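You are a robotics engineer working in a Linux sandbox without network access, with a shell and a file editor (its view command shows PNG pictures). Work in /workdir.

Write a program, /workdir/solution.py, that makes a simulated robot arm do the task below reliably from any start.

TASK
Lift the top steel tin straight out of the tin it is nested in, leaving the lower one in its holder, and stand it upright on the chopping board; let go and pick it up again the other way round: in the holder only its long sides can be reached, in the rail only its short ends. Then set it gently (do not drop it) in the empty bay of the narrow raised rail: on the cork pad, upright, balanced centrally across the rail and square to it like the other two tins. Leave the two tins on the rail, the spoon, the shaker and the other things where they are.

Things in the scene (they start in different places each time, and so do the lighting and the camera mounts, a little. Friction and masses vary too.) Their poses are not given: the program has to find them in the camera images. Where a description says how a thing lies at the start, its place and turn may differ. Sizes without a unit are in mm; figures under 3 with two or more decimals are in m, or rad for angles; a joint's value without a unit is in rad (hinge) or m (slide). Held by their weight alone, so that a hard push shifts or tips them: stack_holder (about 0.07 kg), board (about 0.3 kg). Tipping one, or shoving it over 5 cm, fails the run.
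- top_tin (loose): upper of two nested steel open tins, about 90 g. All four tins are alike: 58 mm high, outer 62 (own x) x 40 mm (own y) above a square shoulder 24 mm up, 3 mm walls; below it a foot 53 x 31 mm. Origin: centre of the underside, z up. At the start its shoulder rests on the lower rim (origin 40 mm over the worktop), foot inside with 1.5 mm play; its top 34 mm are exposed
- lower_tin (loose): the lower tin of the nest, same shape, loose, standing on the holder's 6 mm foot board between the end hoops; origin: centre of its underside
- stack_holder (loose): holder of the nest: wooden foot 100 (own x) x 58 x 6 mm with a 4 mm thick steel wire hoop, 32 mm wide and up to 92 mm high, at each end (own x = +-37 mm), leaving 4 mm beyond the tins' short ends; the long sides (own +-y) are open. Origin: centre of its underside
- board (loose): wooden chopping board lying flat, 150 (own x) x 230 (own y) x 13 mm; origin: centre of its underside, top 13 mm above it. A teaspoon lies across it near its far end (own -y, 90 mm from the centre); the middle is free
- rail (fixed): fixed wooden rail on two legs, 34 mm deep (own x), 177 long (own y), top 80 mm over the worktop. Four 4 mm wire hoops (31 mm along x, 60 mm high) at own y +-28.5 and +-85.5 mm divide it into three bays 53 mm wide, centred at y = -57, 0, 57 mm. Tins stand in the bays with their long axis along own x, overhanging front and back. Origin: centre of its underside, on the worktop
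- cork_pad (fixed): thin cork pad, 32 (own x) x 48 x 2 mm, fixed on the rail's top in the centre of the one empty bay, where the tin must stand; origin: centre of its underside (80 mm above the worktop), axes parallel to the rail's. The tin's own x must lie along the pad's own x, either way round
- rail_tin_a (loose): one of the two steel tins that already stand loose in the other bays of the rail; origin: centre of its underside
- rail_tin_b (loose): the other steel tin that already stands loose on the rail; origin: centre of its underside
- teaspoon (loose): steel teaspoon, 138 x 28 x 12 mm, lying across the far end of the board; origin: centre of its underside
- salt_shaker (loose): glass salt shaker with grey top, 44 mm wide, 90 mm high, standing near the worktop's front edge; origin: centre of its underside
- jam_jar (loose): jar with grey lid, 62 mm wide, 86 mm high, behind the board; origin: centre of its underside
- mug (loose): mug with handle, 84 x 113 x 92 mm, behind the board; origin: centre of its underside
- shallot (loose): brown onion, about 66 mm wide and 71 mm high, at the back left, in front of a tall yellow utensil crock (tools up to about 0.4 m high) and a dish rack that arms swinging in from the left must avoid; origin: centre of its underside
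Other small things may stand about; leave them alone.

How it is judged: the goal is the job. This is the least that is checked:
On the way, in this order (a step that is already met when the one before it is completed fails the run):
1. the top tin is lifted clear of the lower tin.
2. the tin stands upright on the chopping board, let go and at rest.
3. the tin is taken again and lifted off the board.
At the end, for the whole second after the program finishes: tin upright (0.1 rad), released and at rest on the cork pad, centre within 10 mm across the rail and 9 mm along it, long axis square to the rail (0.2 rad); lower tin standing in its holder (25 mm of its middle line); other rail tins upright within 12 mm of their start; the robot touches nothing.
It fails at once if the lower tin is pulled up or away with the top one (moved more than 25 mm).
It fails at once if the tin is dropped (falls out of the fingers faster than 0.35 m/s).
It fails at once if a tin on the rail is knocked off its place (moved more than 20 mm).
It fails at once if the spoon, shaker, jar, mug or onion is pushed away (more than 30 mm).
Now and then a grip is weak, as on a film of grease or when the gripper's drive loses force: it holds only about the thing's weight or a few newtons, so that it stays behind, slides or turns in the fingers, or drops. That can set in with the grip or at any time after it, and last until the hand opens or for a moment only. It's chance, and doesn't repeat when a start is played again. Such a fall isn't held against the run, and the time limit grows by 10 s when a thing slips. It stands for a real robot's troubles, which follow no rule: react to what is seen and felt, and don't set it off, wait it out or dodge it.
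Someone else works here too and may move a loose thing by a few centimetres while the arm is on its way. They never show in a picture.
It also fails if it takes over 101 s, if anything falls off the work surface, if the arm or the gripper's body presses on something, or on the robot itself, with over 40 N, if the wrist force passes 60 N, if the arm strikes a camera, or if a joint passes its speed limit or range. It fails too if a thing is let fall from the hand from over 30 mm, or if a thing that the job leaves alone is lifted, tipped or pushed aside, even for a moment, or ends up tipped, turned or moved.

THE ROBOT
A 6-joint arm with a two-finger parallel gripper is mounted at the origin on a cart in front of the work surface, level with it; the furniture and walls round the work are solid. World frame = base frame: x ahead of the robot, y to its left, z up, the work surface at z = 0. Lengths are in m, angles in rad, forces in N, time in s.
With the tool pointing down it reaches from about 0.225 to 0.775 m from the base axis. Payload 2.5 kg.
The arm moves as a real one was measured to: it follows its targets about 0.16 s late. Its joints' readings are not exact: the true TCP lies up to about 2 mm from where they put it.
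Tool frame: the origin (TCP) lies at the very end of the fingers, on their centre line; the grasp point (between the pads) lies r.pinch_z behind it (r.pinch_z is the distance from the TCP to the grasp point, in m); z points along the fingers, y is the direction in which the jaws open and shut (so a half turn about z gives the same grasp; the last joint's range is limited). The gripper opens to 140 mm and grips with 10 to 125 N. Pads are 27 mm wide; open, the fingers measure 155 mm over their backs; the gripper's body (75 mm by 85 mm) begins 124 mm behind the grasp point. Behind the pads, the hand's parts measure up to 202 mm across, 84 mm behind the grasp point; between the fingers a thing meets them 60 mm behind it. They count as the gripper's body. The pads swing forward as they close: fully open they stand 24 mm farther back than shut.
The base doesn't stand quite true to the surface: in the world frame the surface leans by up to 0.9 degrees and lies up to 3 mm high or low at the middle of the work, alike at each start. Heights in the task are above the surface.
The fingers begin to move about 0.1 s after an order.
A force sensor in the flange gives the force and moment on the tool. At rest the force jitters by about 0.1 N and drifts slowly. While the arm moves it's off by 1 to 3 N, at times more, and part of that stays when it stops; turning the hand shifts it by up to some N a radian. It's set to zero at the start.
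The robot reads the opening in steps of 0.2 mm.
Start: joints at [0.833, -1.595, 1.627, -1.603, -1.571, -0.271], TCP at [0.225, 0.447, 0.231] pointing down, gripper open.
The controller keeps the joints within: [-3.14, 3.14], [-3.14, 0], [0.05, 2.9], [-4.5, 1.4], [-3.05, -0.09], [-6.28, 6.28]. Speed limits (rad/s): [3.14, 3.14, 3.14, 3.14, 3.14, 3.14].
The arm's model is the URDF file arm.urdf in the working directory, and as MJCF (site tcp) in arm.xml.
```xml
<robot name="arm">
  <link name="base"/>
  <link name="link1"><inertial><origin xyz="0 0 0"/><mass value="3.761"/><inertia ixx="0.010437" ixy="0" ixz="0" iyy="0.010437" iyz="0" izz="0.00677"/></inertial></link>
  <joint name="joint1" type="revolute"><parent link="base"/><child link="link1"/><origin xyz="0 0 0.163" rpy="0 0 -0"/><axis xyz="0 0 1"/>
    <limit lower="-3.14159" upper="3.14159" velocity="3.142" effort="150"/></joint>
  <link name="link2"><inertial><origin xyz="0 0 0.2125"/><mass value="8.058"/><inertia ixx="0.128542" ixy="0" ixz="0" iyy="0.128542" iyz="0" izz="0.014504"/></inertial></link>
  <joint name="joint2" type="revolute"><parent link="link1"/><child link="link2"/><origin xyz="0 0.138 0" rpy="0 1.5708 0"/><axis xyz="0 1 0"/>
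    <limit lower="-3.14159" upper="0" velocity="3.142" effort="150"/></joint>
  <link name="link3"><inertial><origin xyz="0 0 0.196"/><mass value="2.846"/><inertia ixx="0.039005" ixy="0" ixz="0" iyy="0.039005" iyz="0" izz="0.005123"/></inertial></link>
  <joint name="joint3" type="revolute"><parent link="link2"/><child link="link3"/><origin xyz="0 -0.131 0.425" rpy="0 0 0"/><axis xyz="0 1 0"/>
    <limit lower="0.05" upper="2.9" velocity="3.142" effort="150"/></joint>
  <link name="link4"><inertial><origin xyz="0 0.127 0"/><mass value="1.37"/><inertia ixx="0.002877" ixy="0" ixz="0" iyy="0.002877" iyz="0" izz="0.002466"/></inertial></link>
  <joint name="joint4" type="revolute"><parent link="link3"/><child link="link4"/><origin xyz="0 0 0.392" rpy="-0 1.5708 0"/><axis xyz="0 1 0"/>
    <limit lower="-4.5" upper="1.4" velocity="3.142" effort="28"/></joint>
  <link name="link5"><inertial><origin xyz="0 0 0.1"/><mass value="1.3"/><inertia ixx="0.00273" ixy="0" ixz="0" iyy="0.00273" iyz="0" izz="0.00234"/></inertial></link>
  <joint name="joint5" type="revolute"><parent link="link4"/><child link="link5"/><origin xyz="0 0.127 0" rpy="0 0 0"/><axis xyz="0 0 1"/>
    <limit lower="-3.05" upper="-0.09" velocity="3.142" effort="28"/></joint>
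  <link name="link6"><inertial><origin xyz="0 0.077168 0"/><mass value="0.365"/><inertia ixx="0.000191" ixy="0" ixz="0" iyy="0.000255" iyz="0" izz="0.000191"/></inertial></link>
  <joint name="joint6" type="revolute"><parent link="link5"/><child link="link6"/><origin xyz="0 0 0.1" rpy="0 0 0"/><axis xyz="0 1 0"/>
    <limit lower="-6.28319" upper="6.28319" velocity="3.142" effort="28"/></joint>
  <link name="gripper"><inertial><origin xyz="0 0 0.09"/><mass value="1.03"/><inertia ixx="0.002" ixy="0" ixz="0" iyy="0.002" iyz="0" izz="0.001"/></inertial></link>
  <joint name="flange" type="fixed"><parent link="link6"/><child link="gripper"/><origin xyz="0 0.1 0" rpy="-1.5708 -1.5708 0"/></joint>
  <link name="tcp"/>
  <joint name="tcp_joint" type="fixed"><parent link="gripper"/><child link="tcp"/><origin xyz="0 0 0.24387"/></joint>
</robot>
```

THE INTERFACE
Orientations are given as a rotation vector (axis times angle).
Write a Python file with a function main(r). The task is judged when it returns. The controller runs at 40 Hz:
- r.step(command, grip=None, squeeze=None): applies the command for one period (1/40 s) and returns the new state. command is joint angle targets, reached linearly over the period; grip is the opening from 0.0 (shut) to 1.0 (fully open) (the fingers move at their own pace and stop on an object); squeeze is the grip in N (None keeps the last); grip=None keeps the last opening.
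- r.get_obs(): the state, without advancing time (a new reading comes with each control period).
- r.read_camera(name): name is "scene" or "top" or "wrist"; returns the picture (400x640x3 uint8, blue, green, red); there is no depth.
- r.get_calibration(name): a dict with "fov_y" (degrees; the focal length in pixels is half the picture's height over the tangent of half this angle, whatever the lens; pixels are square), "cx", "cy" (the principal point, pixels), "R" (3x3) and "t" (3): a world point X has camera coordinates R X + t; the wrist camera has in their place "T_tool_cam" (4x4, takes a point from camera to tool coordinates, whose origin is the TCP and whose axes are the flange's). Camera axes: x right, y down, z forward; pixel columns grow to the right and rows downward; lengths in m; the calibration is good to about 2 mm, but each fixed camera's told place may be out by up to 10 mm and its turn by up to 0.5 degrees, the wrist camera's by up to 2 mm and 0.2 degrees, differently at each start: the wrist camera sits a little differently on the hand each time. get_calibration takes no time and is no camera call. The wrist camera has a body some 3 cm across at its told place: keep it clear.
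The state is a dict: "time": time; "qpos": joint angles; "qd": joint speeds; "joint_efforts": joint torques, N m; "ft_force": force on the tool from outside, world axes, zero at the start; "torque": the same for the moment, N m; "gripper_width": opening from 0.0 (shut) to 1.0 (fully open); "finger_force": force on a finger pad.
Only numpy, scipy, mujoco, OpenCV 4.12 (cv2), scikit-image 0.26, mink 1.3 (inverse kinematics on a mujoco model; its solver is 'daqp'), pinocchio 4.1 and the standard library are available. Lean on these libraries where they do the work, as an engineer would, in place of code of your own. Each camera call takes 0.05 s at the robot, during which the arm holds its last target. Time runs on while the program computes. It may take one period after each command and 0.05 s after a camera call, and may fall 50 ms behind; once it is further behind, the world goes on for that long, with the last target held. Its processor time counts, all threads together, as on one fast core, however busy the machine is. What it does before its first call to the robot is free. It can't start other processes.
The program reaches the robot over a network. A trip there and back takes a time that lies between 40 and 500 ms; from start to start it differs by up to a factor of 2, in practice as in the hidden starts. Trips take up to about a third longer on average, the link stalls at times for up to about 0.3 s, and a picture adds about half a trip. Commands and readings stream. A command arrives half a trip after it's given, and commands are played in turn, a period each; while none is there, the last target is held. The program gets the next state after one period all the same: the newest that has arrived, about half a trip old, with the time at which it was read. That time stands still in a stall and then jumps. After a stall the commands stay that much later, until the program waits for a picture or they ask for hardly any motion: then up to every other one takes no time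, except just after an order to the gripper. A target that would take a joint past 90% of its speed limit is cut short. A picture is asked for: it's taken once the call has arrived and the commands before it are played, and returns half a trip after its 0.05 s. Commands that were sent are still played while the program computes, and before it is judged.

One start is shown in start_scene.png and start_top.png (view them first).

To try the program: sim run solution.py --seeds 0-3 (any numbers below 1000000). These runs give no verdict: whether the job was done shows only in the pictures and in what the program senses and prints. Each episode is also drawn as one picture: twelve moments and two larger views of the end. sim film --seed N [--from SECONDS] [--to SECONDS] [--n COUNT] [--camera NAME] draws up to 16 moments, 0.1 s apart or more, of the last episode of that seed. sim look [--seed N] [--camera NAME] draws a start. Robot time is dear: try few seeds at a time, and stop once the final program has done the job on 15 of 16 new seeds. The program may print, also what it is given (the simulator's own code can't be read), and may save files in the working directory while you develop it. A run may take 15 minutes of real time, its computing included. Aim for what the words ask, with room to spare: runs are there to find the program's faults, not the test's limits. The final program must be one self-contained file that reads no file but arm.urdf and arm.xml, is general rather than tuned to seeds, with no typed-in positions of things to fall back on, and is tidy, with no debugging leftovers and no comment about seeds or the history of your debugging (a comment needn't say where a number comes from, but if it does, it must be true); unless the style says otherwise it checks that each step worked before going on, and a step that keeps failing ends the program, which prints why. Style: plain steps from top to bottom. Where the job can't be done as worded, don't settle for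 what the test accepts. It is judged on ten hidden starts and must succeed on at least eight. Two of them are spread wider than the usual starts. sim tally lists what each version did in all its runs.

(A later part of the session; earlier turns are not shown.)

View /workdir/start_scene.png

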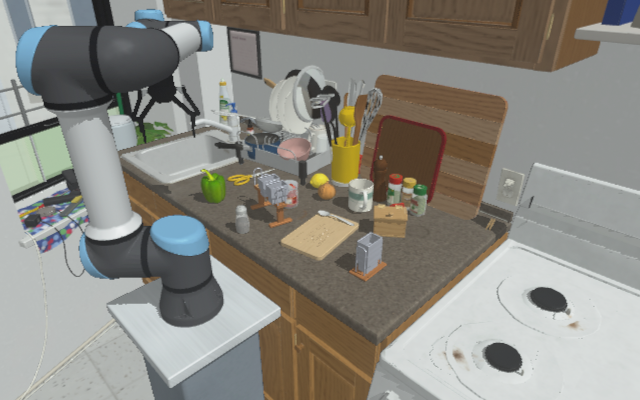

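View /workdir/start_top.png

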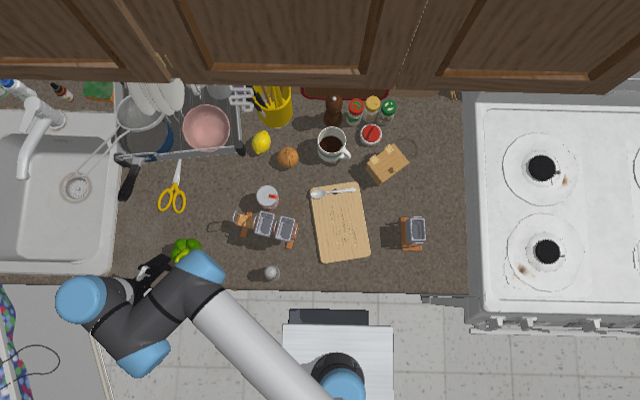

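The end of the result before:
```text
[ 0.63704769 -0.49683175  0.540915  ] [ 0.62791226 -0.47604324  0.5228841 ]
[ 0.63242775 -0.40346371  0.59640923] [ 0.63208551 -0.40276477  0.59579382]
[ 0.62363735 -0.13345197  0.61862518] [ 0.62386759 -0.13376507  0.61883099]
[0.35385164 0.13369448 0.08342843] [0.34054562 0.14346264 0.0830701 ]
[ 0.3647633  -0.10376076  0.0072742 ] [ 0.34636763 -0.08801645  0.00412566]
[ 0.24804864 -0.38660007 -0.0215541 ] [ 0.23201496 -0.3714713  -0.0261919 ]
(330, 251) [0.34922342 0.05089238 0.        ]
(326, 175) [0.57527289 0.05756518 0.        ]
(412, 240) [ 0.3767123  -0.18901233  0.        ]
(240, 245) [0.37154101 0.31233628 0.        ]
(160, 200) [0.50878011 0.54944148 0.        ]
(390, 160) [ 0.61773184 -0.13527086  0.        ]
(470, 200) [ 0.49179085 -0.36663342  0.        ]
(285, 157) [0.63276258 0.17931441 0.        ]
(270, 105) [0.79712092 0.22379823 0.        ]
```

```bash
cd /workdir; cat > probe1.py <<'E'
import numpy as np, time, pickle, mujoco, mink
from scipy.spatial.transform import Rotation as Rot
M=mujoco.MjModel.from_xml_path('arm.xml'); cfg=mink.Configuration(M)
task=mink.FrameTask('tcp','site',1.0,0.3)
def fk(q):
    cfg.update(q); return cfg.get_transform_frame_to_world('tcp','site').as_matrix()
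def ik(T,q):
    cfg.update(q); task.set_target(mink.SE3.from_matrix(T))
    for i in range(3): cfg.integrate_inplace(mink.solve_ik(cfg,[task],1.0,'daqp',1e-9),1.0)
    return cfg.q.copy()
def pose(p,yaw):
    T=np.eye(4);T[:3,:3]=Rot.from_euler('xz',[np.pi,yaw]).as_matrix();T[:3,3]=p;return T
def main(r):
    q=np.array(r.get_obs()['qpos']); T=fk(q); cur=np.r_[T[:3,3],np.arctan2(T[1,0],T[0,0])]
    out=dict(cal={c:r.get_calibration(c) for c in('top','scene','wrist')},top=r.read_camera('top'),scene=r.read_camera('scene'),w=[],log=[])
    for g,*goal in [(1,.42,.25,.23,0),(1,.42,.03,.23,0),(1,.42,-.2,.23,0),(.6,.38,-.185,.16,0),(.6,.38,-.185,.125,0),(0,.38,-.1,.18,.8),(.3,.45,0,.18,1.57),(.45,.37,.25,.22,1.57),(.7,.37,.22,.18,1.57),(.7,.37,.22,.18,0)]:
        goal=np.array(goal); d=goal-cur; n=int(40*max(.6,np.linalg.norm(d[:3])/.25,abs(d[3])/1.2))
        t0=time.process_time()
        for i in range(1,n+1):
            s=i/n;s=s**3*(10-15*s+6*s*s);p=cur+s*d;q=ik(pose(p[:3],p[3]),q);o=r.step(q,g);out['log'].append((q,o))
        cur=goal
        for i in range(12):o=r.step(q);out['log'].append((q,o))
        im=r.read_camera('wrist');o=r.get_obs()
        print(round(o['time'],2),(time.process_time()-t0)/n,np.round(o['qpos']-q,4),np.round(o['ft_force'],2))
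        out['w'].append((im,fk(o['qpos']),o))
    pickle.dump(out,open('d/p1.pkl','wb'))
E
sim run probe1.py --seeds 1; python -c "
import pickle,cv2,numpy as np
o=pickle.load(open('d/p1.pkl','rb'));w=[x[0] for x in o['w']]
cv2.imwrite('m.png',np.vstack([np.hstack(w[i:i+2]) for i in range(0,10,2)]))"
```

View /workdir/m.png

```text
seed 1: ran (16.86 s)
  peaks (forces smoothed over 0.04 s; joint_speed as a share of its limit): {'wrist_N': 1.92, 'joint_speed': 0.69}
  printed:
    2.36 0.003094875113636365 [ 0.     -0.      0.      0.      0.     -0.0001] [-5.61 -0.14 -0.07]
    3.88 0.002829940171428569 [ 0.0001  0.     -0.     -0.      0.      0.0002] [-4.98  0.43 -0.41]
    5.44 0.002754361694444445 [ 0.0001 -0.      0.     -0.      0.      0.0001] [-5.08  0.28  0.57]
    6.69 0.003201245166666672 [ 0.      0.0001 -0.0002  0.0001 -0.      0.    ] [-4.67 -0.07  0.76]
    7.95 0.00298312779166666 [-0.     -0.     -0.      0.0001  0.      0.    ] [-4.91 -0.48  0.54]
    9.26 0.0035109574230769267 [-0.0001  0.      0.     -0.0001  0.      0.0003] [-1.15 -0.95  0.23]
    10.54 0.0029460905599999966 [-0.0001 -0.0001  0.0001  0.     -0.      0.0003] [1.48 1.8  0.21]
    12.24 0.0035454397380952378 [-0.0001 -0.      0.     -0.     -0.     -0.0001] [1.91 1.38 0.35]
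    13.5 0.0030433261666666656 [ 0.      0.     -0.0001  0.0001 -0.      0.    ] [1.68 2.38 0.72]
    15.46 0.003059364250000004 [ 0.      0.      0.      0.      0.     -0.0002] [-5.19 -0.34  0.31]
seed 1 drawn, picture: /workdir/pics/film_2_1.png
1 run
```

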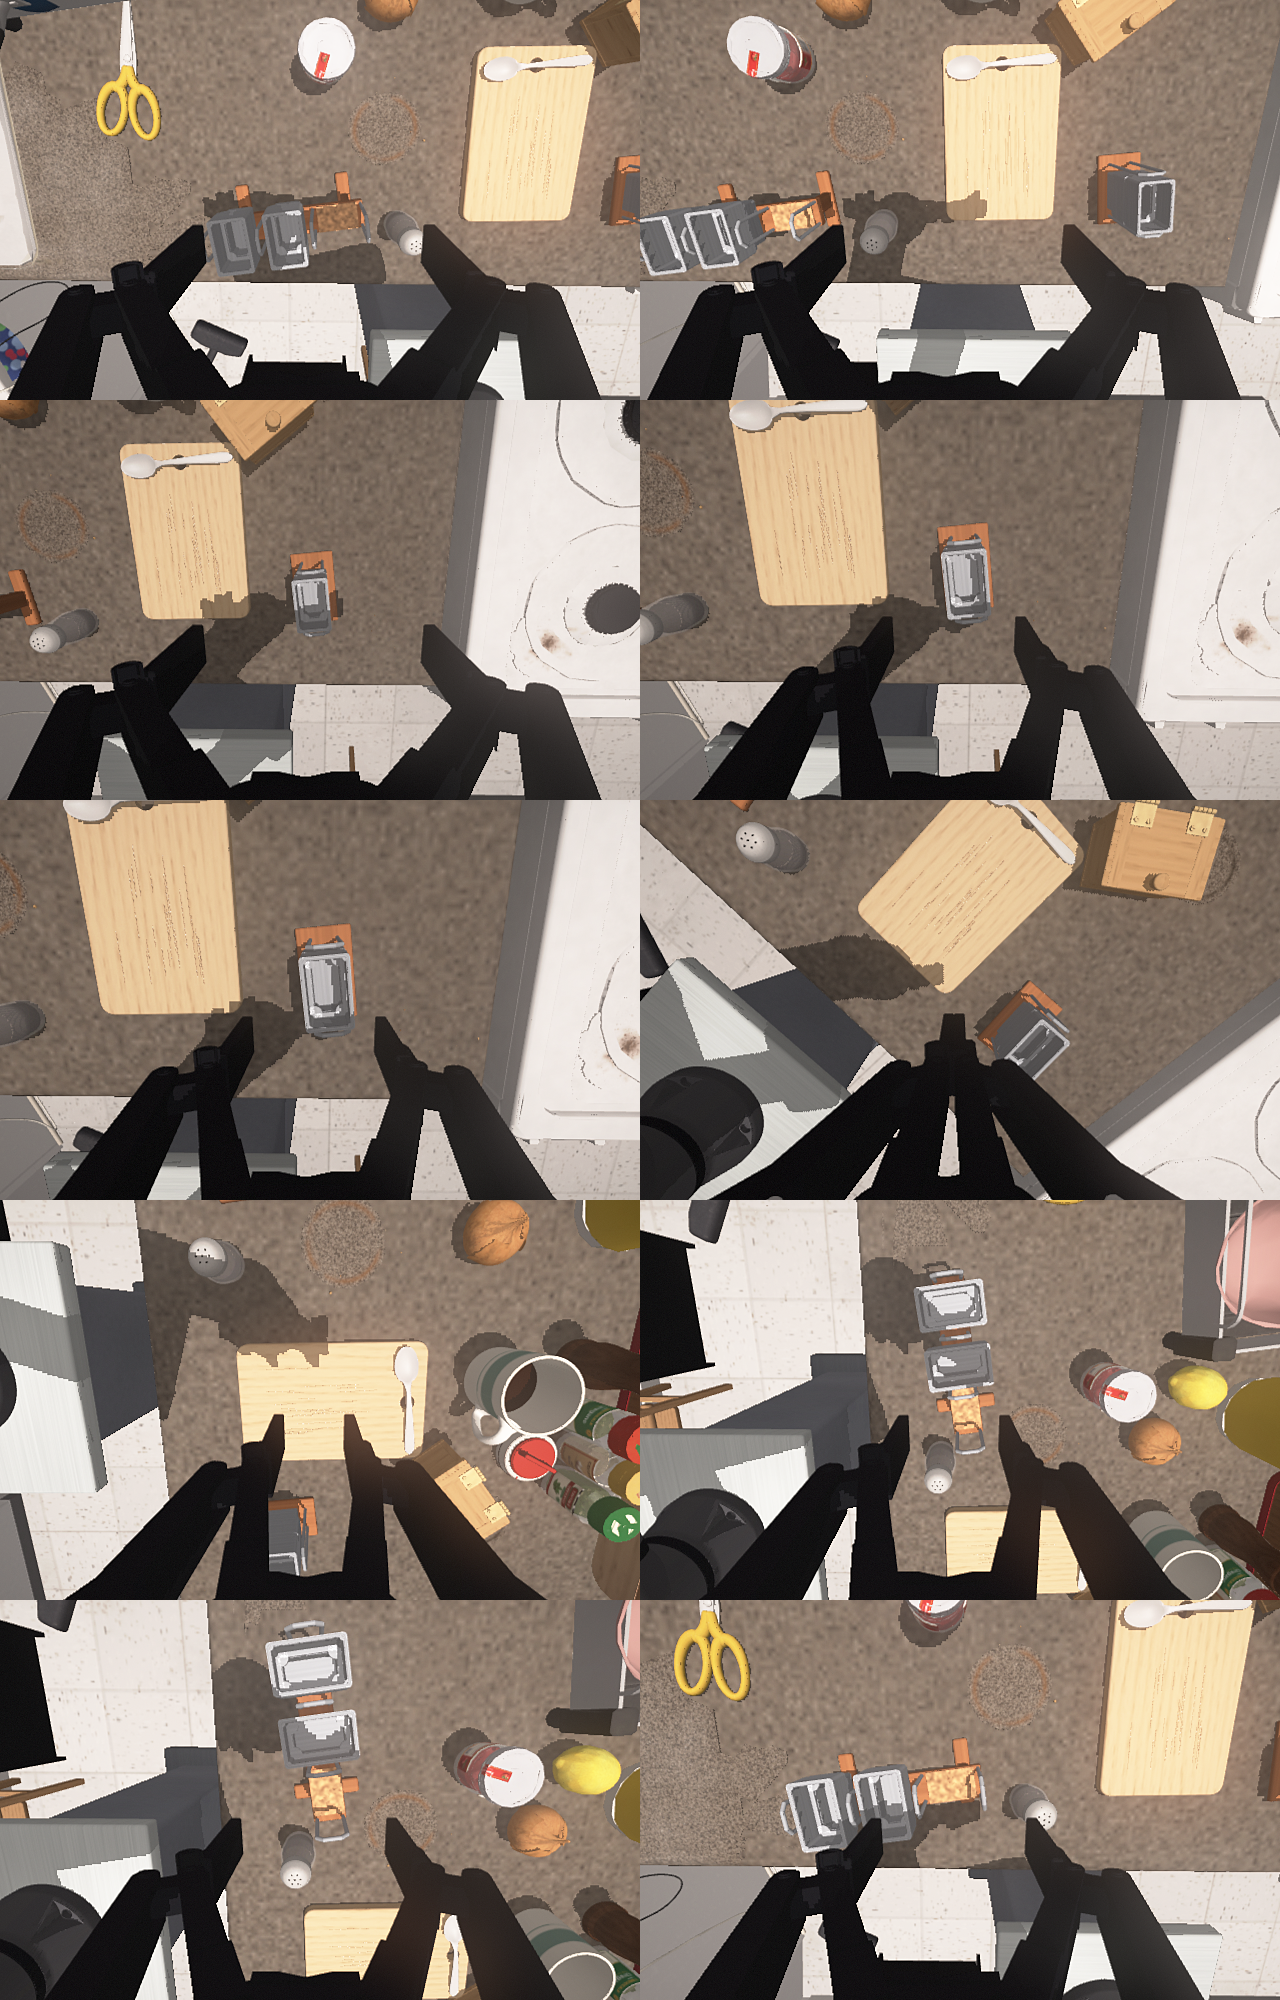

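```bash
cd /workdir; python -c "
import pickle,cv2,numpy as np
o=pickle.load(open('d/p1.pkl','rb'));w=[x[0] for x in o['w']]
c=[w[4][110:250,255:395],w[2][120:260,245:385],w[1][125:265,430:570],w[8][10:150,240:380],w[8][110:250,250:390],w[0][160:300,195:335]]
c=[cv2.resize(x,None,fx=4,fy=4,interpolation=cv2.INTER_CUBIC) for x in c]
cv2.imwrite('m.png',np.vstack([np.hstack(c[:3]),np.hstack(c[3:])]))"
cat > ba.py <<'E'
import pickle,cv2,numpy as np,sys
from scipy.optimize import least_squares
from scipy.spatial.transform import Rotation as Rot
o=pickle.load(open(sys.argv[1],'rb'));c=o['cal']['wrist'];f=200/np.tan(np.radians(c['fov_y']/2));cc=np.array([c['cx'],c['cy']])
W=o['w'];sift=cv2.SIFT_create(contrastThreshold=0.01)
F=[sift.detectAndCompute(cv2.cvtColor(x[0],cv2.COLOR_BGR2GRAY),None) for x in W]
def back(T,uv,p):
    D=np.eye(4);D[:3,:3]=Rot.from_rotvec(p[5:8]).as_matrix();D[:3,3]=p[8:11]
    C=T@c['T_tool_cam']@D;n=(uv-cc)/(f*(1+p[1]));n=n*(1+p[0]*(n**2).sum(1,keepdims=True))
    d=np.c_[n,np.ones(len(n))]@C[:3,:3].T;N=np.array([-p[3],-p[4],1]);s=(p[2]-N@(C[:3,3]-[.45,0,0]))/(d@N)
    return C[:3,3]+d*s[:,None]
P=[];p0=np.zeros(11)
for i in range(len(W)):
  for j in range(i):
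    m=[a for a,b in cv2.BFMatcher().knnMatch(F[i][1],F[j][1],k=2) if a.distance<.75*b.distance]
    if not m: continue
    a=np.array([F[i][0][x.queryIdx].pt for x in m]);b=np.array([F[j][0][x.trainIdx].pt for x in m])
    A,B=back(W[i][1],a,p0),back(W[j][1],b,p0);k=(np.linalg.norm(A-B,axis=1)<.012)&(A[:,0]>.28)&(A[:,1]>-.33)
    if k.sum()>5:P.append((i,j,a[k],b[k]))
for free in ([2,3,4],[0,2,3,4],[0,2,3,4,5,6,7,8,9],[0,1,2,3,4,5,6,7,8,9]):
  def res(x):
    p=p0.copy();p[free]=x
    return np.concatenate([(back(W[i][1],a,p)-back(W[j][1],b,p))[:,:2].ravel() for i,j,a,b in P])*1000
  s=least_squares(res,np.zeros(len(free)),loss='cauchy',f_scale=.5,x_scale=.01);print(free,s.x.round(4),len(s.fun),np.median(abs(s.fun)))
E
python ba.py d/p1.pkl
```

View /workdir/m.png

```text
[2, 3, 4] [-0.0031 -0.0059 -0.0039] 39246 1.0835991403705392
[0, 2, 3, 4] [-0.001  -0.0033 -0.0064 -0.004 ] 39246 1.086741794610463
[0, 2, 3, 4, 5, 6, 7, 8, 9] [-0.0001 -0.0035 -0.0066 -0.0012  0.0006  0.0005 -0.0072  0.0019 -0.001 ] 39246 0.23002241431452353
[0, 1, 2, 3, 4, 5, 6, 7, 8, 9] [-0.0001  0.0002 -0.0036 -0.0066 -0.0012  0.0005  0.0005 -0.0072  0.0019
 -0.0011] 39246 0.22980579684563768
```

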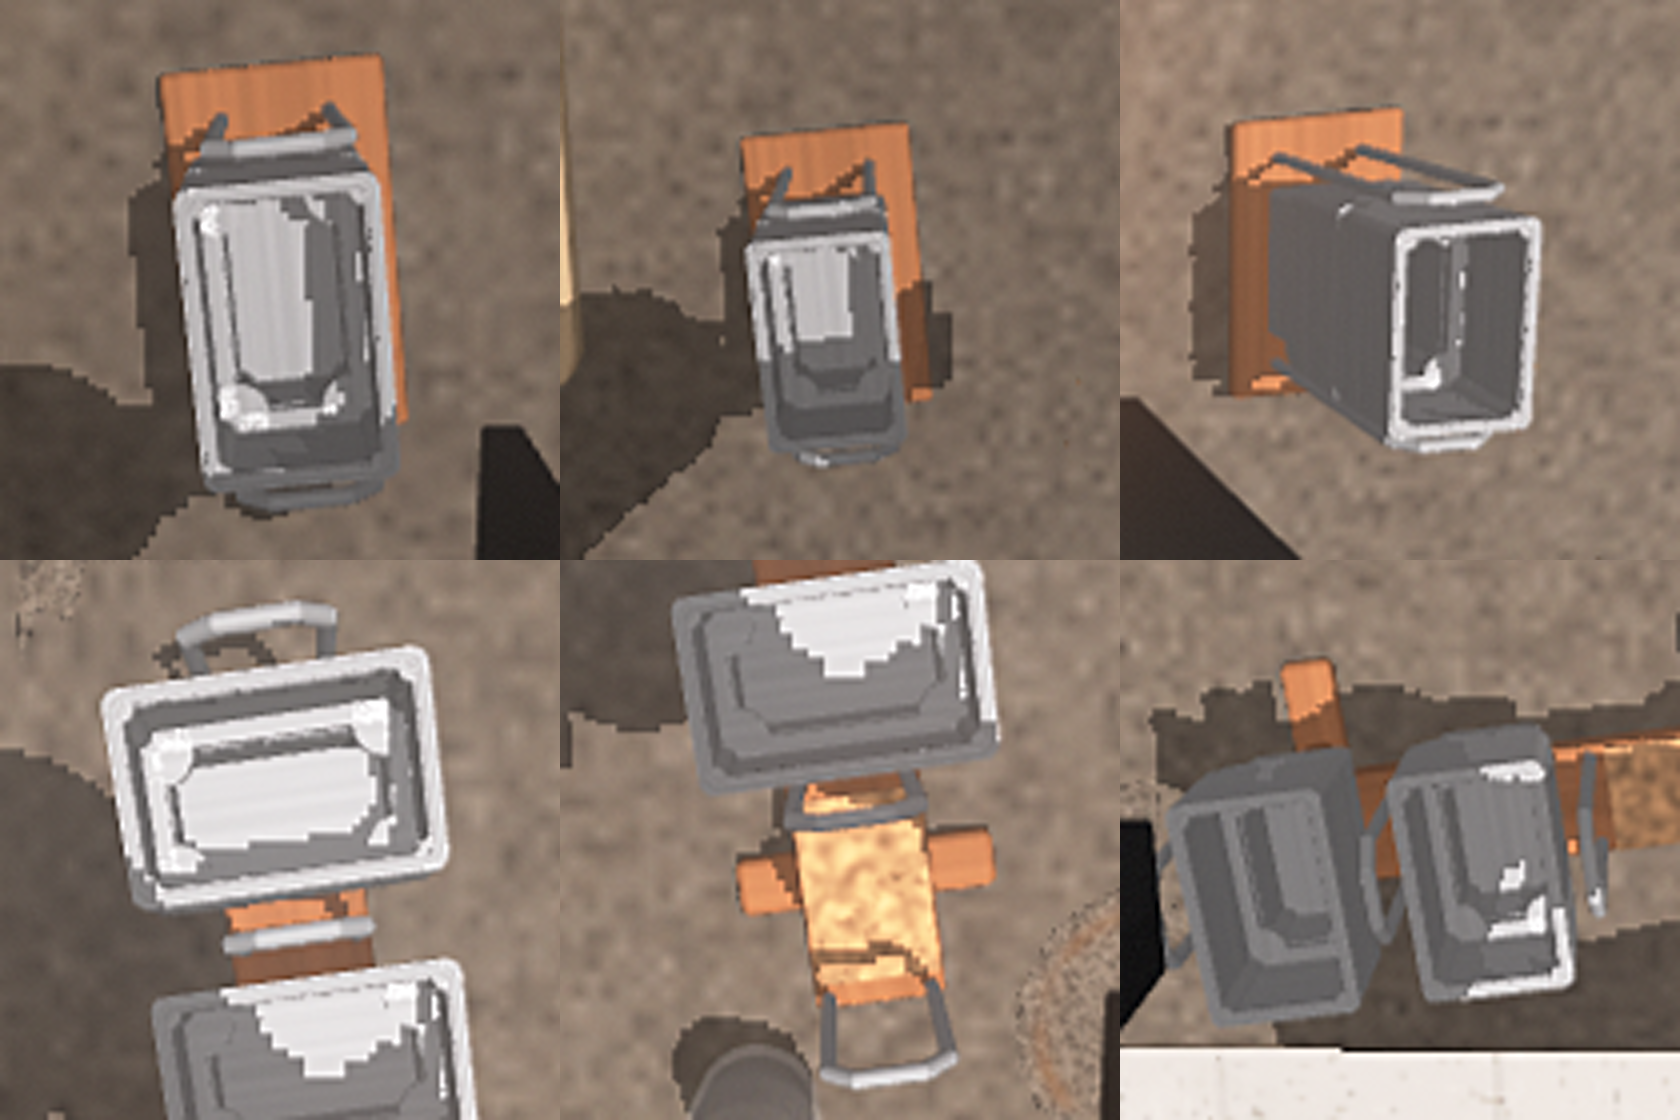

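```bash
cd /workdir; for s in 2 3 4 5 6 7 8 9 10 11 12 13; do sim look --seed $s --camera wrist; done | tail -1; python -c "
import cv2,numpy as np
ims=[cv2.imread(f'pics/look_{i}.png')[60:400,300:640] for i in range(16,28)]
cv2.imwrite('m.png',np.vstack([np.hstack(ims[i:i+4]) for i in range(0,12,4)]))
for im in ims:
  l=np.log(im.astype(float)+1); m=np.median(l[20:70,120:200].reshape(-1,3),0); print(np.exp(m).round(), (m[2]-m[0]).round(3),(m[1]-(m[0]+m[2])/2).round(3))
"
```

View /workdir/m.png

```text
picture: /workdir/pics/look_27.png
[107. 121. 135.] 0.232 0.007
[121. 136. 151.] 0.221 0.006
[122. 136. 152.] 0.22 -0.001
[135. 153. 174.] 0.254 -0.002
[112. 125. 137.] 0.201 0.009
[112. 125. 141.] 0.23 -0.005
[126. 145. 169.] 0.294 -0.003
[113. 128. 142.] 0.228 0.01
[103. 118. 133.] 0.256 0.008
[113. 126. 141.] 0.221 -0.002
[126. 138. 153.] 0.194 -0.006
[121. 135. 148.] 0.201 0.009
```

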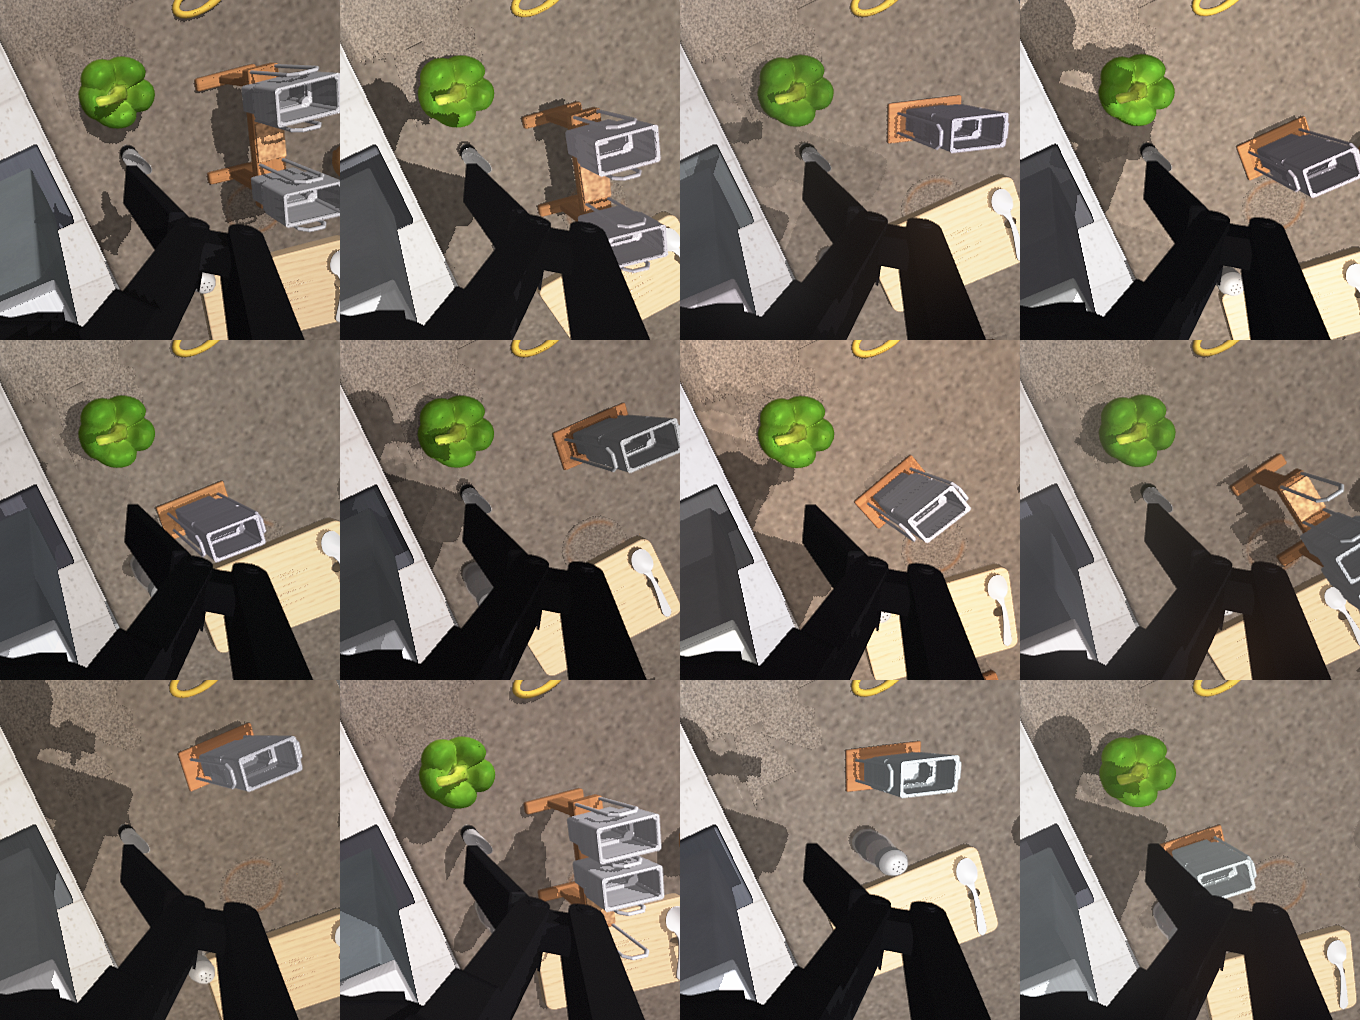

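```bash
cd /workdir; sed -e "s/for g,\*goal in .*/for g,*goal in [(1,.44,.28,.24,1.57),(1,.44,.05,.24,1.57),(1,.44,-.2,.24,1.57),(1,.40,-.16,.24,0),(1,.40,.2,.24,0)]:/" -e "s#'d/p1.pkl'#'d/s%d.pkl'%int(out['cal']['top']['cx']*1000)#" -e '/print(round/d' probe1.py > probe2.py; sim run probe2.py --seeds 2,4,8,11; ls d;  python -c "
import pickle,cv2,numpy as np,glob
rows=[np.hstack([x[0] for x in pickle.load(open(f,'rb'))['w']]) for f in sorted(glob.glob('d/s*.pkl'))]
cv2.imwrite('m.png',cv2.resize(np.vstack(rows),None,fx=.62,fy=.62,interpolation=cv2.INTER_AREA))"; for f in d/s*.pkl; do python ba.py $f | sed -n 3p; done
```

View /workdir/m.png

```text
seed 2: ran (11.02 s)
  peaks (forces smoothed over 0.04 s; joint_speed as a share of its limit): {'wrist_N': 1.92, 'joint_speed': 0.69}
seed 4: ran (10.48 s)
  peaks (forces smoothed over 0.04 s; joint_speed as a share of its limit): {'wrist_N': 1.93, 'joint_speed': 0.69}
seed 8: ran (11.5 s)
  peaks (forces smoothed over 0.04 s; joint_speed as a share of its limit): {'wrist_N': 1.92, 'joint_speed': 0.69}
seed 11: ran (11.37 s)
  peaks (forces smoothed over 0.04 s; joint_speed as a share of its limit): {'wrist_N': 1.92, 'joint_speed': 0.69}
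seed 2 drawn, picture: /workdir/pics/film_6_2.png
seed 4 drawn, picture: /workdir/pics/film_6_4.png
seed 8 drawn, picture: /workdir/pics/film_6_8.png
seed 11 drawn, picture: /workdir/pics/film_6_11.png
4 run
p1.pkl
s317314.pkl
[0, 2, 3, 4, 5, 6, 7, 8, 9] [-0.0004 -0.005  -0.0066 -0.0033  0.0012 -0.001  -0.0092 -0.0001 -0.0019] 12094 0.16799616895352143
```

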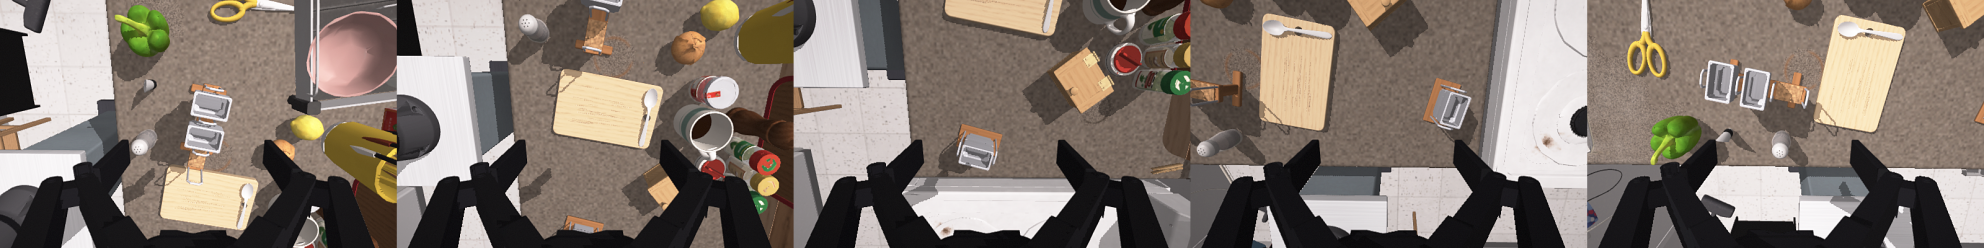

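```bash
cd /workdir; cat > part1.py <<'E'
"""Move the top tin from its nest to the chopping board, take it by its ends, and stand it in the rail.

Everything is measured with the wrist camera. Poses are 4x4 matrices in the worktop's frame
(z = 0 on the worktop), which the first look round fixes. Lengths are in metres.
"""
from itertools import combinations, product

import cv2
import mink
import mujoco
import numpy as np
from scipy.optimize import least_squares
from scipy.spatial.transform import Rotation

cv2.setNumThreads(1)
RNG = np.random.default_rng(0)

# Sizes of the things.
TIN_HALF, FOOT_HALF = (0.031, 0.020), (0.0265, 0.0155)
TIN_HEIGHT, SHOULDER, WALL = 0.058, 0.024, 0.003
NEST_Z = 0.040
BOARD_HALF, BOARD_TOP = (0.075, 0.115), 0.013
RAIL_HALF, RAIL_TOP, PAD_TOP, HOOP_TOP = (0.017, 0.0885), 0.080, 0.082, 0.140
BAY_PITCH, WIRE = 0.057, 0.004

# The part of the worktop that is searched, and the cell size of the maps made of it.
AREA_X, AREA_Y, CELL = (0.25, 0.70), (-0.42, 0.52), 0.002


class Failure(Exception):
    """A step could not be done; the text says why."""


# ---------------------------------------------------------------- geometry

def pose(x=0.0, y=0.0, z=0.0, yaw=0.0):
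    return moved([x, y, z, 0.0, 0.0, yaw])


def moved(twist):
    """Pose(s) from a shift and a rotation vector."""
    twist = np.array(twist, float)
    T = np.zeros(twist.shape[:-1] + (4, 4))
    T[..., :3, :3] = Rotation.from_rotvec(twist[..., 3:]).as_matrix()
    T[..., :3, 3] = twist[..., :3]
    T[..., 3, 3] = 1.0
    return T


def inv(T):
    return np.linalg.inv(T)


def apply(T, points):
    return points @ np.swapaxes(T[..., :3, :3], -1, -2) + T[..., None, :3, 3]


def yaw_of(T):
    return np.arctan2(T[1, 0], T[0, 0])


def gap(A, B):
    """Distance between two poses, along the worktop."""
    return np.linalg.norm(A[:2, 3] - B[:2, 3])


def angle(A, B):
    return Rotation.from_matrix(A[:3, :3].T @ B[:3, :3]).magnitude()


def tilt(T):
    return np.arccos(np.clip(T[2, 2], -1.0, 1.0))


def at_height(T, z):
    T = T.copy()
    T[2, 3] = z
    return T


def raised(T, dz):
    return at_height(T, T[2, 3] + dz)


def hand_down(x, y, z, yaw):
    return pose(x, y, z, yaw) @ moved([0, 0, 0, np.pi, 0, 0])


# ---------------------------------------------------------------- pictures

class View:
    """A wrist picture, the camera's pose for it, and maps of what its pixels look like."""

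    def __init__(self, image, tool, mount, lens):
        self.image, self.tool, self.camera = image, tool, tool @ mount
        self.focal = image.shape[0] / 2 / np.tan(np.radians(lens["fov_y"]) / 2)
        self.centre = np.array([lens["cx"], lens["cy"]])

        # Ratios of the colour channels stay the same in light and shade.
        blue, green, red = cv2.split(np.log(image.astype(np.float32) + 8))
        light, warmth, yellow = (blue + green + red) / 3, red - blue, green - (red + blue) / 2
        brownish = (warmth > 0.12) & (warmth < 0.34) & (np.abs(yellow) < 0.025)
        if brownish.sum() < 2000:
            raise Failure("the worktop is not in the picture")
        warmth -= np.median(warmth[brownish])
        light -= np.median(light[brownish])

        # The hand is black and reaches in from the bottom of the picture.
        _, parts = cv2.connectedComponents((light < -0.9).astype(np.uint8))
        hand = np.isin(parts, parts[-1][parts[-1] > 0]).astype(np.uint8)
        clear = 1 - cv2.dilate(hand, np.ones((5, 5), np.uint8))
        steel = np.clip((-0.06 - warmth) / 0.12, 0, 1) * (yellow < 0.06)
        thin = cv2.morphologyEx(light, cv2.MORPH_TOPHAT, np.ones((7, 7), np.uint8))
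        self.maps = {
            "clear": clear.astype(np.float32),
            "light": light,
            "steel": steel,
            "ridge": np.tanh(thin / 0.15) * steel,
            "wood": np.clip((warmth - 0.2) / 0.25, 0, 1) * (yellow < 0.09),
            "board": np.clip((yellow - 0.02) / 0.02, 0, 1) * (yellow < 0.16) * (warmth > -0.05),
            "worktop": ((np.abs(warmth) < 0.07) & (np.abs(yellow) < 0.03)).astype(np.float32),
        }

    def pixels(self, points):
        p = apply(inv(self.camera), points)
        return (p[..., :2] / np.maximum(p[..., 2:], 0.01) * self.focal + self.centre).astype(np.float32)

    def read(self, name, pixels):
        return cv2.remap(self.maps[name], pixels, None, cv2.INTER_LINEAR)

    def on_worktop(self, pixels, camera):
        """Where the rays through some pixels meet z = 0, for a camera at the given pose."""
        rays = np.c_[(pixels - self.centre) / self.focal, np.ones(len(pixels))] @ camera[:3, :3].T
        return camera[:2, 3] - rays[:, :2] * camera[2, 3] / rays[:, 2:]


def calibrate(views, mount):
    """Match the worktop's grain between views; returns the base's pose over it and the camera's mount."""
    sift = cv2.SIFT_create(1200, contrastThreshold=0.01)
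    features = []
    for view in views:
        mask = cv2.blur(view.maps["worktop"] * view.maps["clear"], (11, 11)) > 0.9
        keys, codes = sift.detectAndCompute(view.image, mask.astype(np.uint8))
        features.append((view, cv2.KeyPoint_convert(keys), codes))
    pairs = []
    for (a, at_a, codes_a), (b, at_b, codes_b) in combinations(features, 2):
        found = cv2.BFMatcher(crossCheck=True).match(codes_a, codes_b)
        at_a, at_b = at_a[[m.queryIdx for m in found]], at_b[[m.trainIdx for m in found]]
        near = np.linalg.norm(a.on_worktop(at_a, a.camera) - b.on_worktop(at_b, b.camera), axis=1) < 0.012
        pairs.append((a, at_a[near], b, at_b[near]))
    if sum(len(pair[1]) for pair in pairs) < 100:
        raise Failure("too little of the worktop's grain was matched to calibrate the camera")

    def unpack(p):
        return moved([0, 0, p[0], p[1], p[2], 0]), mount @ moved(p[3:])

    def misfit(p):
        base, camera = unpack(p)
        apart = [a.on_worktop(at_a, base @ a.tool @ camera) - b.on_worktop(at_b, base @ b.tool @ camera)
                 for a, at_a, b, at_b in pairs]
        along_tool = (camera - mount)[2, 3]      # looks the same as the worktop's height: keep as told
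        return np.r_[np.concatenate(apart).ravel(), along_tool, 0.05 * p] * 1000

    return unpack(least_squares(misfit, np.zeros(9), loss="soft_l1", f_scale=0.3, x_scale=0.01, max_nfev=30).x)


# ---------------------------------------------------------------- rough search, on maps seen from above

GRID = np.stack(np.meshgrid(np.arange(*AREA_X, CELL), np.arange(*AREA_Y, CELL), indexing="ij"), axis=-1)


def plan_map(views, name, z):
    """One of the views' maps, laid on the level plane at height z and averaged."""
    points = np.dstack([GRID, np.full(GRID.shape[:2], z)])
    total, weight = 0.0, 0.01
    for view in views:
        pixels = view.pixels(points)
        clear = view.read("clear", pixels)
        total, weight = total + clear * view.read(name, pixels), weight + clear
    return total / weight


def box(half, centre=(0.0, 0.0)):
    return lambda x, y: 1.0 * ((np.abs(x - centre[0]) < half[0]) & (np.abs(y - centre[1]) < half[1]))


def grown(half, by):
    return half[0] + by, half[1] + by


def contrast(inner, outer):
    """A stencil that gives the mean over `inner` less the mean over the rest of `outer`."""
    def stencil(x, y):
        a = inner(x, y)
        b = outer(x, y) * (1 - a)
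        return a / a.sum() - b / b.sum()
    return stencil


def rim_band(x, y):
    return box(grown(TIN_HALF, 0.0005))(x, y) - box(grown(TIN_HALF, -WALL - 0.0005))(x, y)


def search(layers, reach, z, count=1, apart=0.03, step=6):
    """The best-matching poses for (map, stencil) layers, as (score, pose); stencils repeat each half turn."""
    cells = np.arange(-int(reach / CELL), int(reach / CELL) + 1) * CELL
    u, v = np.meshgrid(cells, cells, indexing="ij")
    yaws = np.radians(np.arange(-90, 90, step))
    scores = np.array([
        sum(cv2.filter2D(layer, -1, stencil(c * u + s * v, c * v - s * u).astype(np.float32),
                         borderType=cv2.BORDER_CONSTANT) for layer, stencil in layers)
        for c, s in zip(np.cos(yaws), np.sin(yaws))])
    best, found = scores.max(axis=0), []
    for _ in range(count):
        i, j = np.unravel_index(best.argmax(), best.shape)
        found.append((best[i, j], pose(*GRID[i, j], z, yaws[scores[:, i, j].argmax()])))
        best[np.linalg.norm(GRID - GRID[i, j], axis=-1) < apart] = -np.inf
    return found


def rough_upright_tins(views, z, count):
    """Likely poses of upright tins with their undersides at height z."""
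    around = box(grown(TIN_HALF, 0.005))
    return search([(plan_map(views, "ridge", z + TIN_HEIGHT), contrast(rim_band, around)),
                   (plan_map(views, "steel", z + 0.7 * TIN_HEIGHT), contrast(box(TIN_HALF), around))],
                  0.045, z, count)


# ---------------------------------------------------------------- fine fit, on the edges in the pictures

def edge(a, b, outward, count):
    """Points along an edge, each with the direction that leads out of the thing."""
    share = (np.arange(count)[:, None] + 0.5) / count
    points = np.array(a) + share * (np.array(b) - np.array(a))
    return np.hstack([points, np.tile(outward, (count, 1))])


def outline(half, z, count, corner=0.003, rise=0.0):
    """The four edges of a level rectangle, without its corners."""
    x, y = half
    return np.vstack([e for s in (-1, 1) for e in (
        edge([corner - x, s * y, z], [x - corner, s * y, z], [0, s, rise], count),
        edge([s * x, corner - y, z], [s * x, y - corner, z], [s, 0, rise], count))])


def uprights(half, low, high, count):
    return np.vstack([edge([sx * half[0], sy * half[1], low], [sx * half[0], sy * half[1], high],
                           [0.8 * sx, 0.8 * sy, 0], count) for sx, sy in product((-1, 1), repeat=2)])


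TIN_RIM = np.vstack([outline(TIN_HALF, TIN_HEIGHT, 8),
                     outline(grown(TIN_HALF, -WALL), TIN_HEIGHT, 8) * [1, 1, 1, -1, -1, 1]])
TIN_BODY = np.vstack([outline(TIN_HALF, TIN_HEIGHT, 6, rise=0.7), outline(TIN_HALF, SHOULDER, 4, rise=-0.7),
                      uprights(grown(TIN_HALF, -0.0007), SHOULDER, TIN_HEIGHT, 4)])
TIN_FOOT = np.vstack([outline(FOOT_HALF, 0.0, 4, rise=-0.7), uprights(grown(FOOT_HALF, -0.0007), 0.0, SHOULDER, 3)])

# A model is a list of (map, edge points): the map's value steps down across each edge.
TIN = [("light", TIN_RIM), ("steel", np.vstack([TIN_BODY, TIN_FOOT]))]
NESTED_TIN = [("light", TIN_RIM), ("steel", TIN_BODY)]
BOARD = [("board", outline(BOARD_HALF, 0.0, 16, corner=0.015))]


def match(model, poses, views, span=0.0008):
    """How well the model's edges show at each pose: the mean over the edge points in sight, -1 to 1."""
    total, weight = 0.0, 1.0
    for name, edges in model:
        inside, outside = (apply(poses, edges[:, :3] + side * span * edges[:, 3:]) for side in (-1, 1))
        for view in views:
            at_in, at_out = view.pixels(inside), view.pixels(outside)
            clear = view.read("clear", at_in) * view.read("clear", at_out)
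            a, b = view.read(name, at_in), view.read(name, at_out)
            if name == "light":
                value = np.tanh((a - b) / 0.15) * view.read("steel", at_in)
            else:
                value = 2 * a - b - 1
            total, weight = total + (clear * value).sum(axis=1), weight + clear.sum(axis=1)
    return total / weight


def fit(model, start, views, spread, rounds=8, tries=150, pivot=0.0):
    """Refine a pose by sampling ever closer round the best; `spread` is in the thing's own axes."""
    spread, centre = np.array(spread, float), np.zeros(6)
    span = np.geomspace(max(0.001, 0.8 * spread[:3].max()), 0.0008, rounds - 2)
    about, back = start @ pose(z=pivot), pose(z=-pivot)
    for i in range(rounds):
        twists = centre + spread * RNG.standard_normal((tries, 6))
        scores = match(model, about @ moved(twists) @ back, views, span[min(i, rounds - 3)])
        best = twists[np.argsort(scores)[-tries // 10:]]
        centre, spread = best.mean(axis=0), 0.4 * spread + 0.6 * best.std(axis=0)
    found = about @ moved(centre) @ back
    return match(model, found[None], views)[0], found
E
cat > t1.py <<'E'
from part1 import *
import pickle,time,sys
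np.set_printoptions(precision=4,suppress=True)
def load(f):
    o=pickle.load(open(f,'rb'));c=o['cal']['wrist'];t=time.process_time()
    V=[View(im,T,c['T_tool_cam'],c) for im,T,_ in o['w']];print('views',time.process_time()-t);t=time.process_time()
    base,mount=calibrate(V[:7],c['T_tool_cam']);print('cal',time.process_time()-t,base[2],(mount-c['T_tool_cam'])[:3,3])
    for v in V: v.camera=base@v.tool@mount
    return V
def show(s,T): print(round(float(s),3),T[:3,3]*1000,round(np.degrees(yaw_of(T)),2))
if __name__=='__main__':
  rows=[]
  for f in ('d/s317314.pkl','d/p1.pkl'):
    V=load(f)
    for z in (.08,.04):
        t=time.process_time();c=rough_upright_tins(V,z,4);print('z',z,time.process_time()-t)
        for s,T in c:
            show(s,T);t=time.process_time();show(*fit(NESTED_TIN,T,V,[.002,.002,.002,0,0,.05]))
        print(time.process_time()-t)
    for v in (V[0],V[4]): rows.append(np.hstack([v.image]+[(np.dstack([v.maps[k] for k in ks])*255).astype(np.uint8) for ks in (('steel','board','wood'),('ridge','clear','worktop'))]))
  cv2.imwrite('m.png',np.vstack(rows))
E
python t1.py
```

View /workdir/m.png

```text
views 0.0988926670000001
cal 0.7405085839999999 [0.0064 0.0033 1.     0.0015] [ 0.0018 -0.0002 -0.    ]
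z 0.08 0.6782355550000001
1.005 [462. 304.  80.] -12.0
0.706 [461.6477 304.4053  79.6507] -11.29
0.918 [452. 248.  80.] -12.0
0.698 [450.8372 248.503   79.5986] -10.97
0.53 [280. 500.  80.] 0.0
0.021 [282.0057 503.2079  81.9543] 1.63
0.52 [652. 102.  80.] -6.0
-0.126 [656.5018 101.5323  80.6803] -5.02
0.08889128099999999
z 0.04 0.7244034199999998
0.691 [462. 304.  40.] -12.0
0.177 [461.4709 304.8999  36.6104] -12.25
0.649 [450. 248.  40.] -12.0
0.132 [450.7966 248.333   38.7526] -12.05
0.641 [268. 392.  40.] -90.0
-0.025 [267.7103 388.9621  39.5589] -90.89
0.64 [678.  92.  40.] -84.0
-0.106 [678.7976  88.1573  40.26  ] -80.06
0.07886054500000039
views 0.18418178999999935
cal 1.7237798269999995 [ 0.0081 -0.0009  1.     -0.0005] [0.001  0.0024 0.    ]
z 0.08 0.7309788180000005
0.822 [364. 338.  80.] 6.0
0.643 [364.3846 337.8531  78.2649] 7.95
0.787 [372. 280.  80.] 6.0
0.61 [372.2424 281.3249  78.1593] 7.9
0.607 [280. 500.  80.] 0.0
0.042 [272.2139 502.1937  82.2159] -2.83
0.522 [268. 284.  80.] -90.0
-0.004 [264.6731 283.3768  80.0136] -90.05
0.12593476400000014
z 0.04 0.7627340800000004
0.778 [ 408. -194.   40.] 6.0
0.341 [ 406.9516 -193.852    39.8945] 6.24
0.618 [270. 488.  40.] -90.0
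0.038 [264.4452 488.5432  43.8393] -90.38
0.574 [568. 228.  40.] 12.0
-0.212 [570.135  228.5613  35.1654] 16.6
0.569 [268. -12.  40.] -90.0
0.004 [261.5097 -18.0126  46.675 ] -90.07
0.1948335169999993
```

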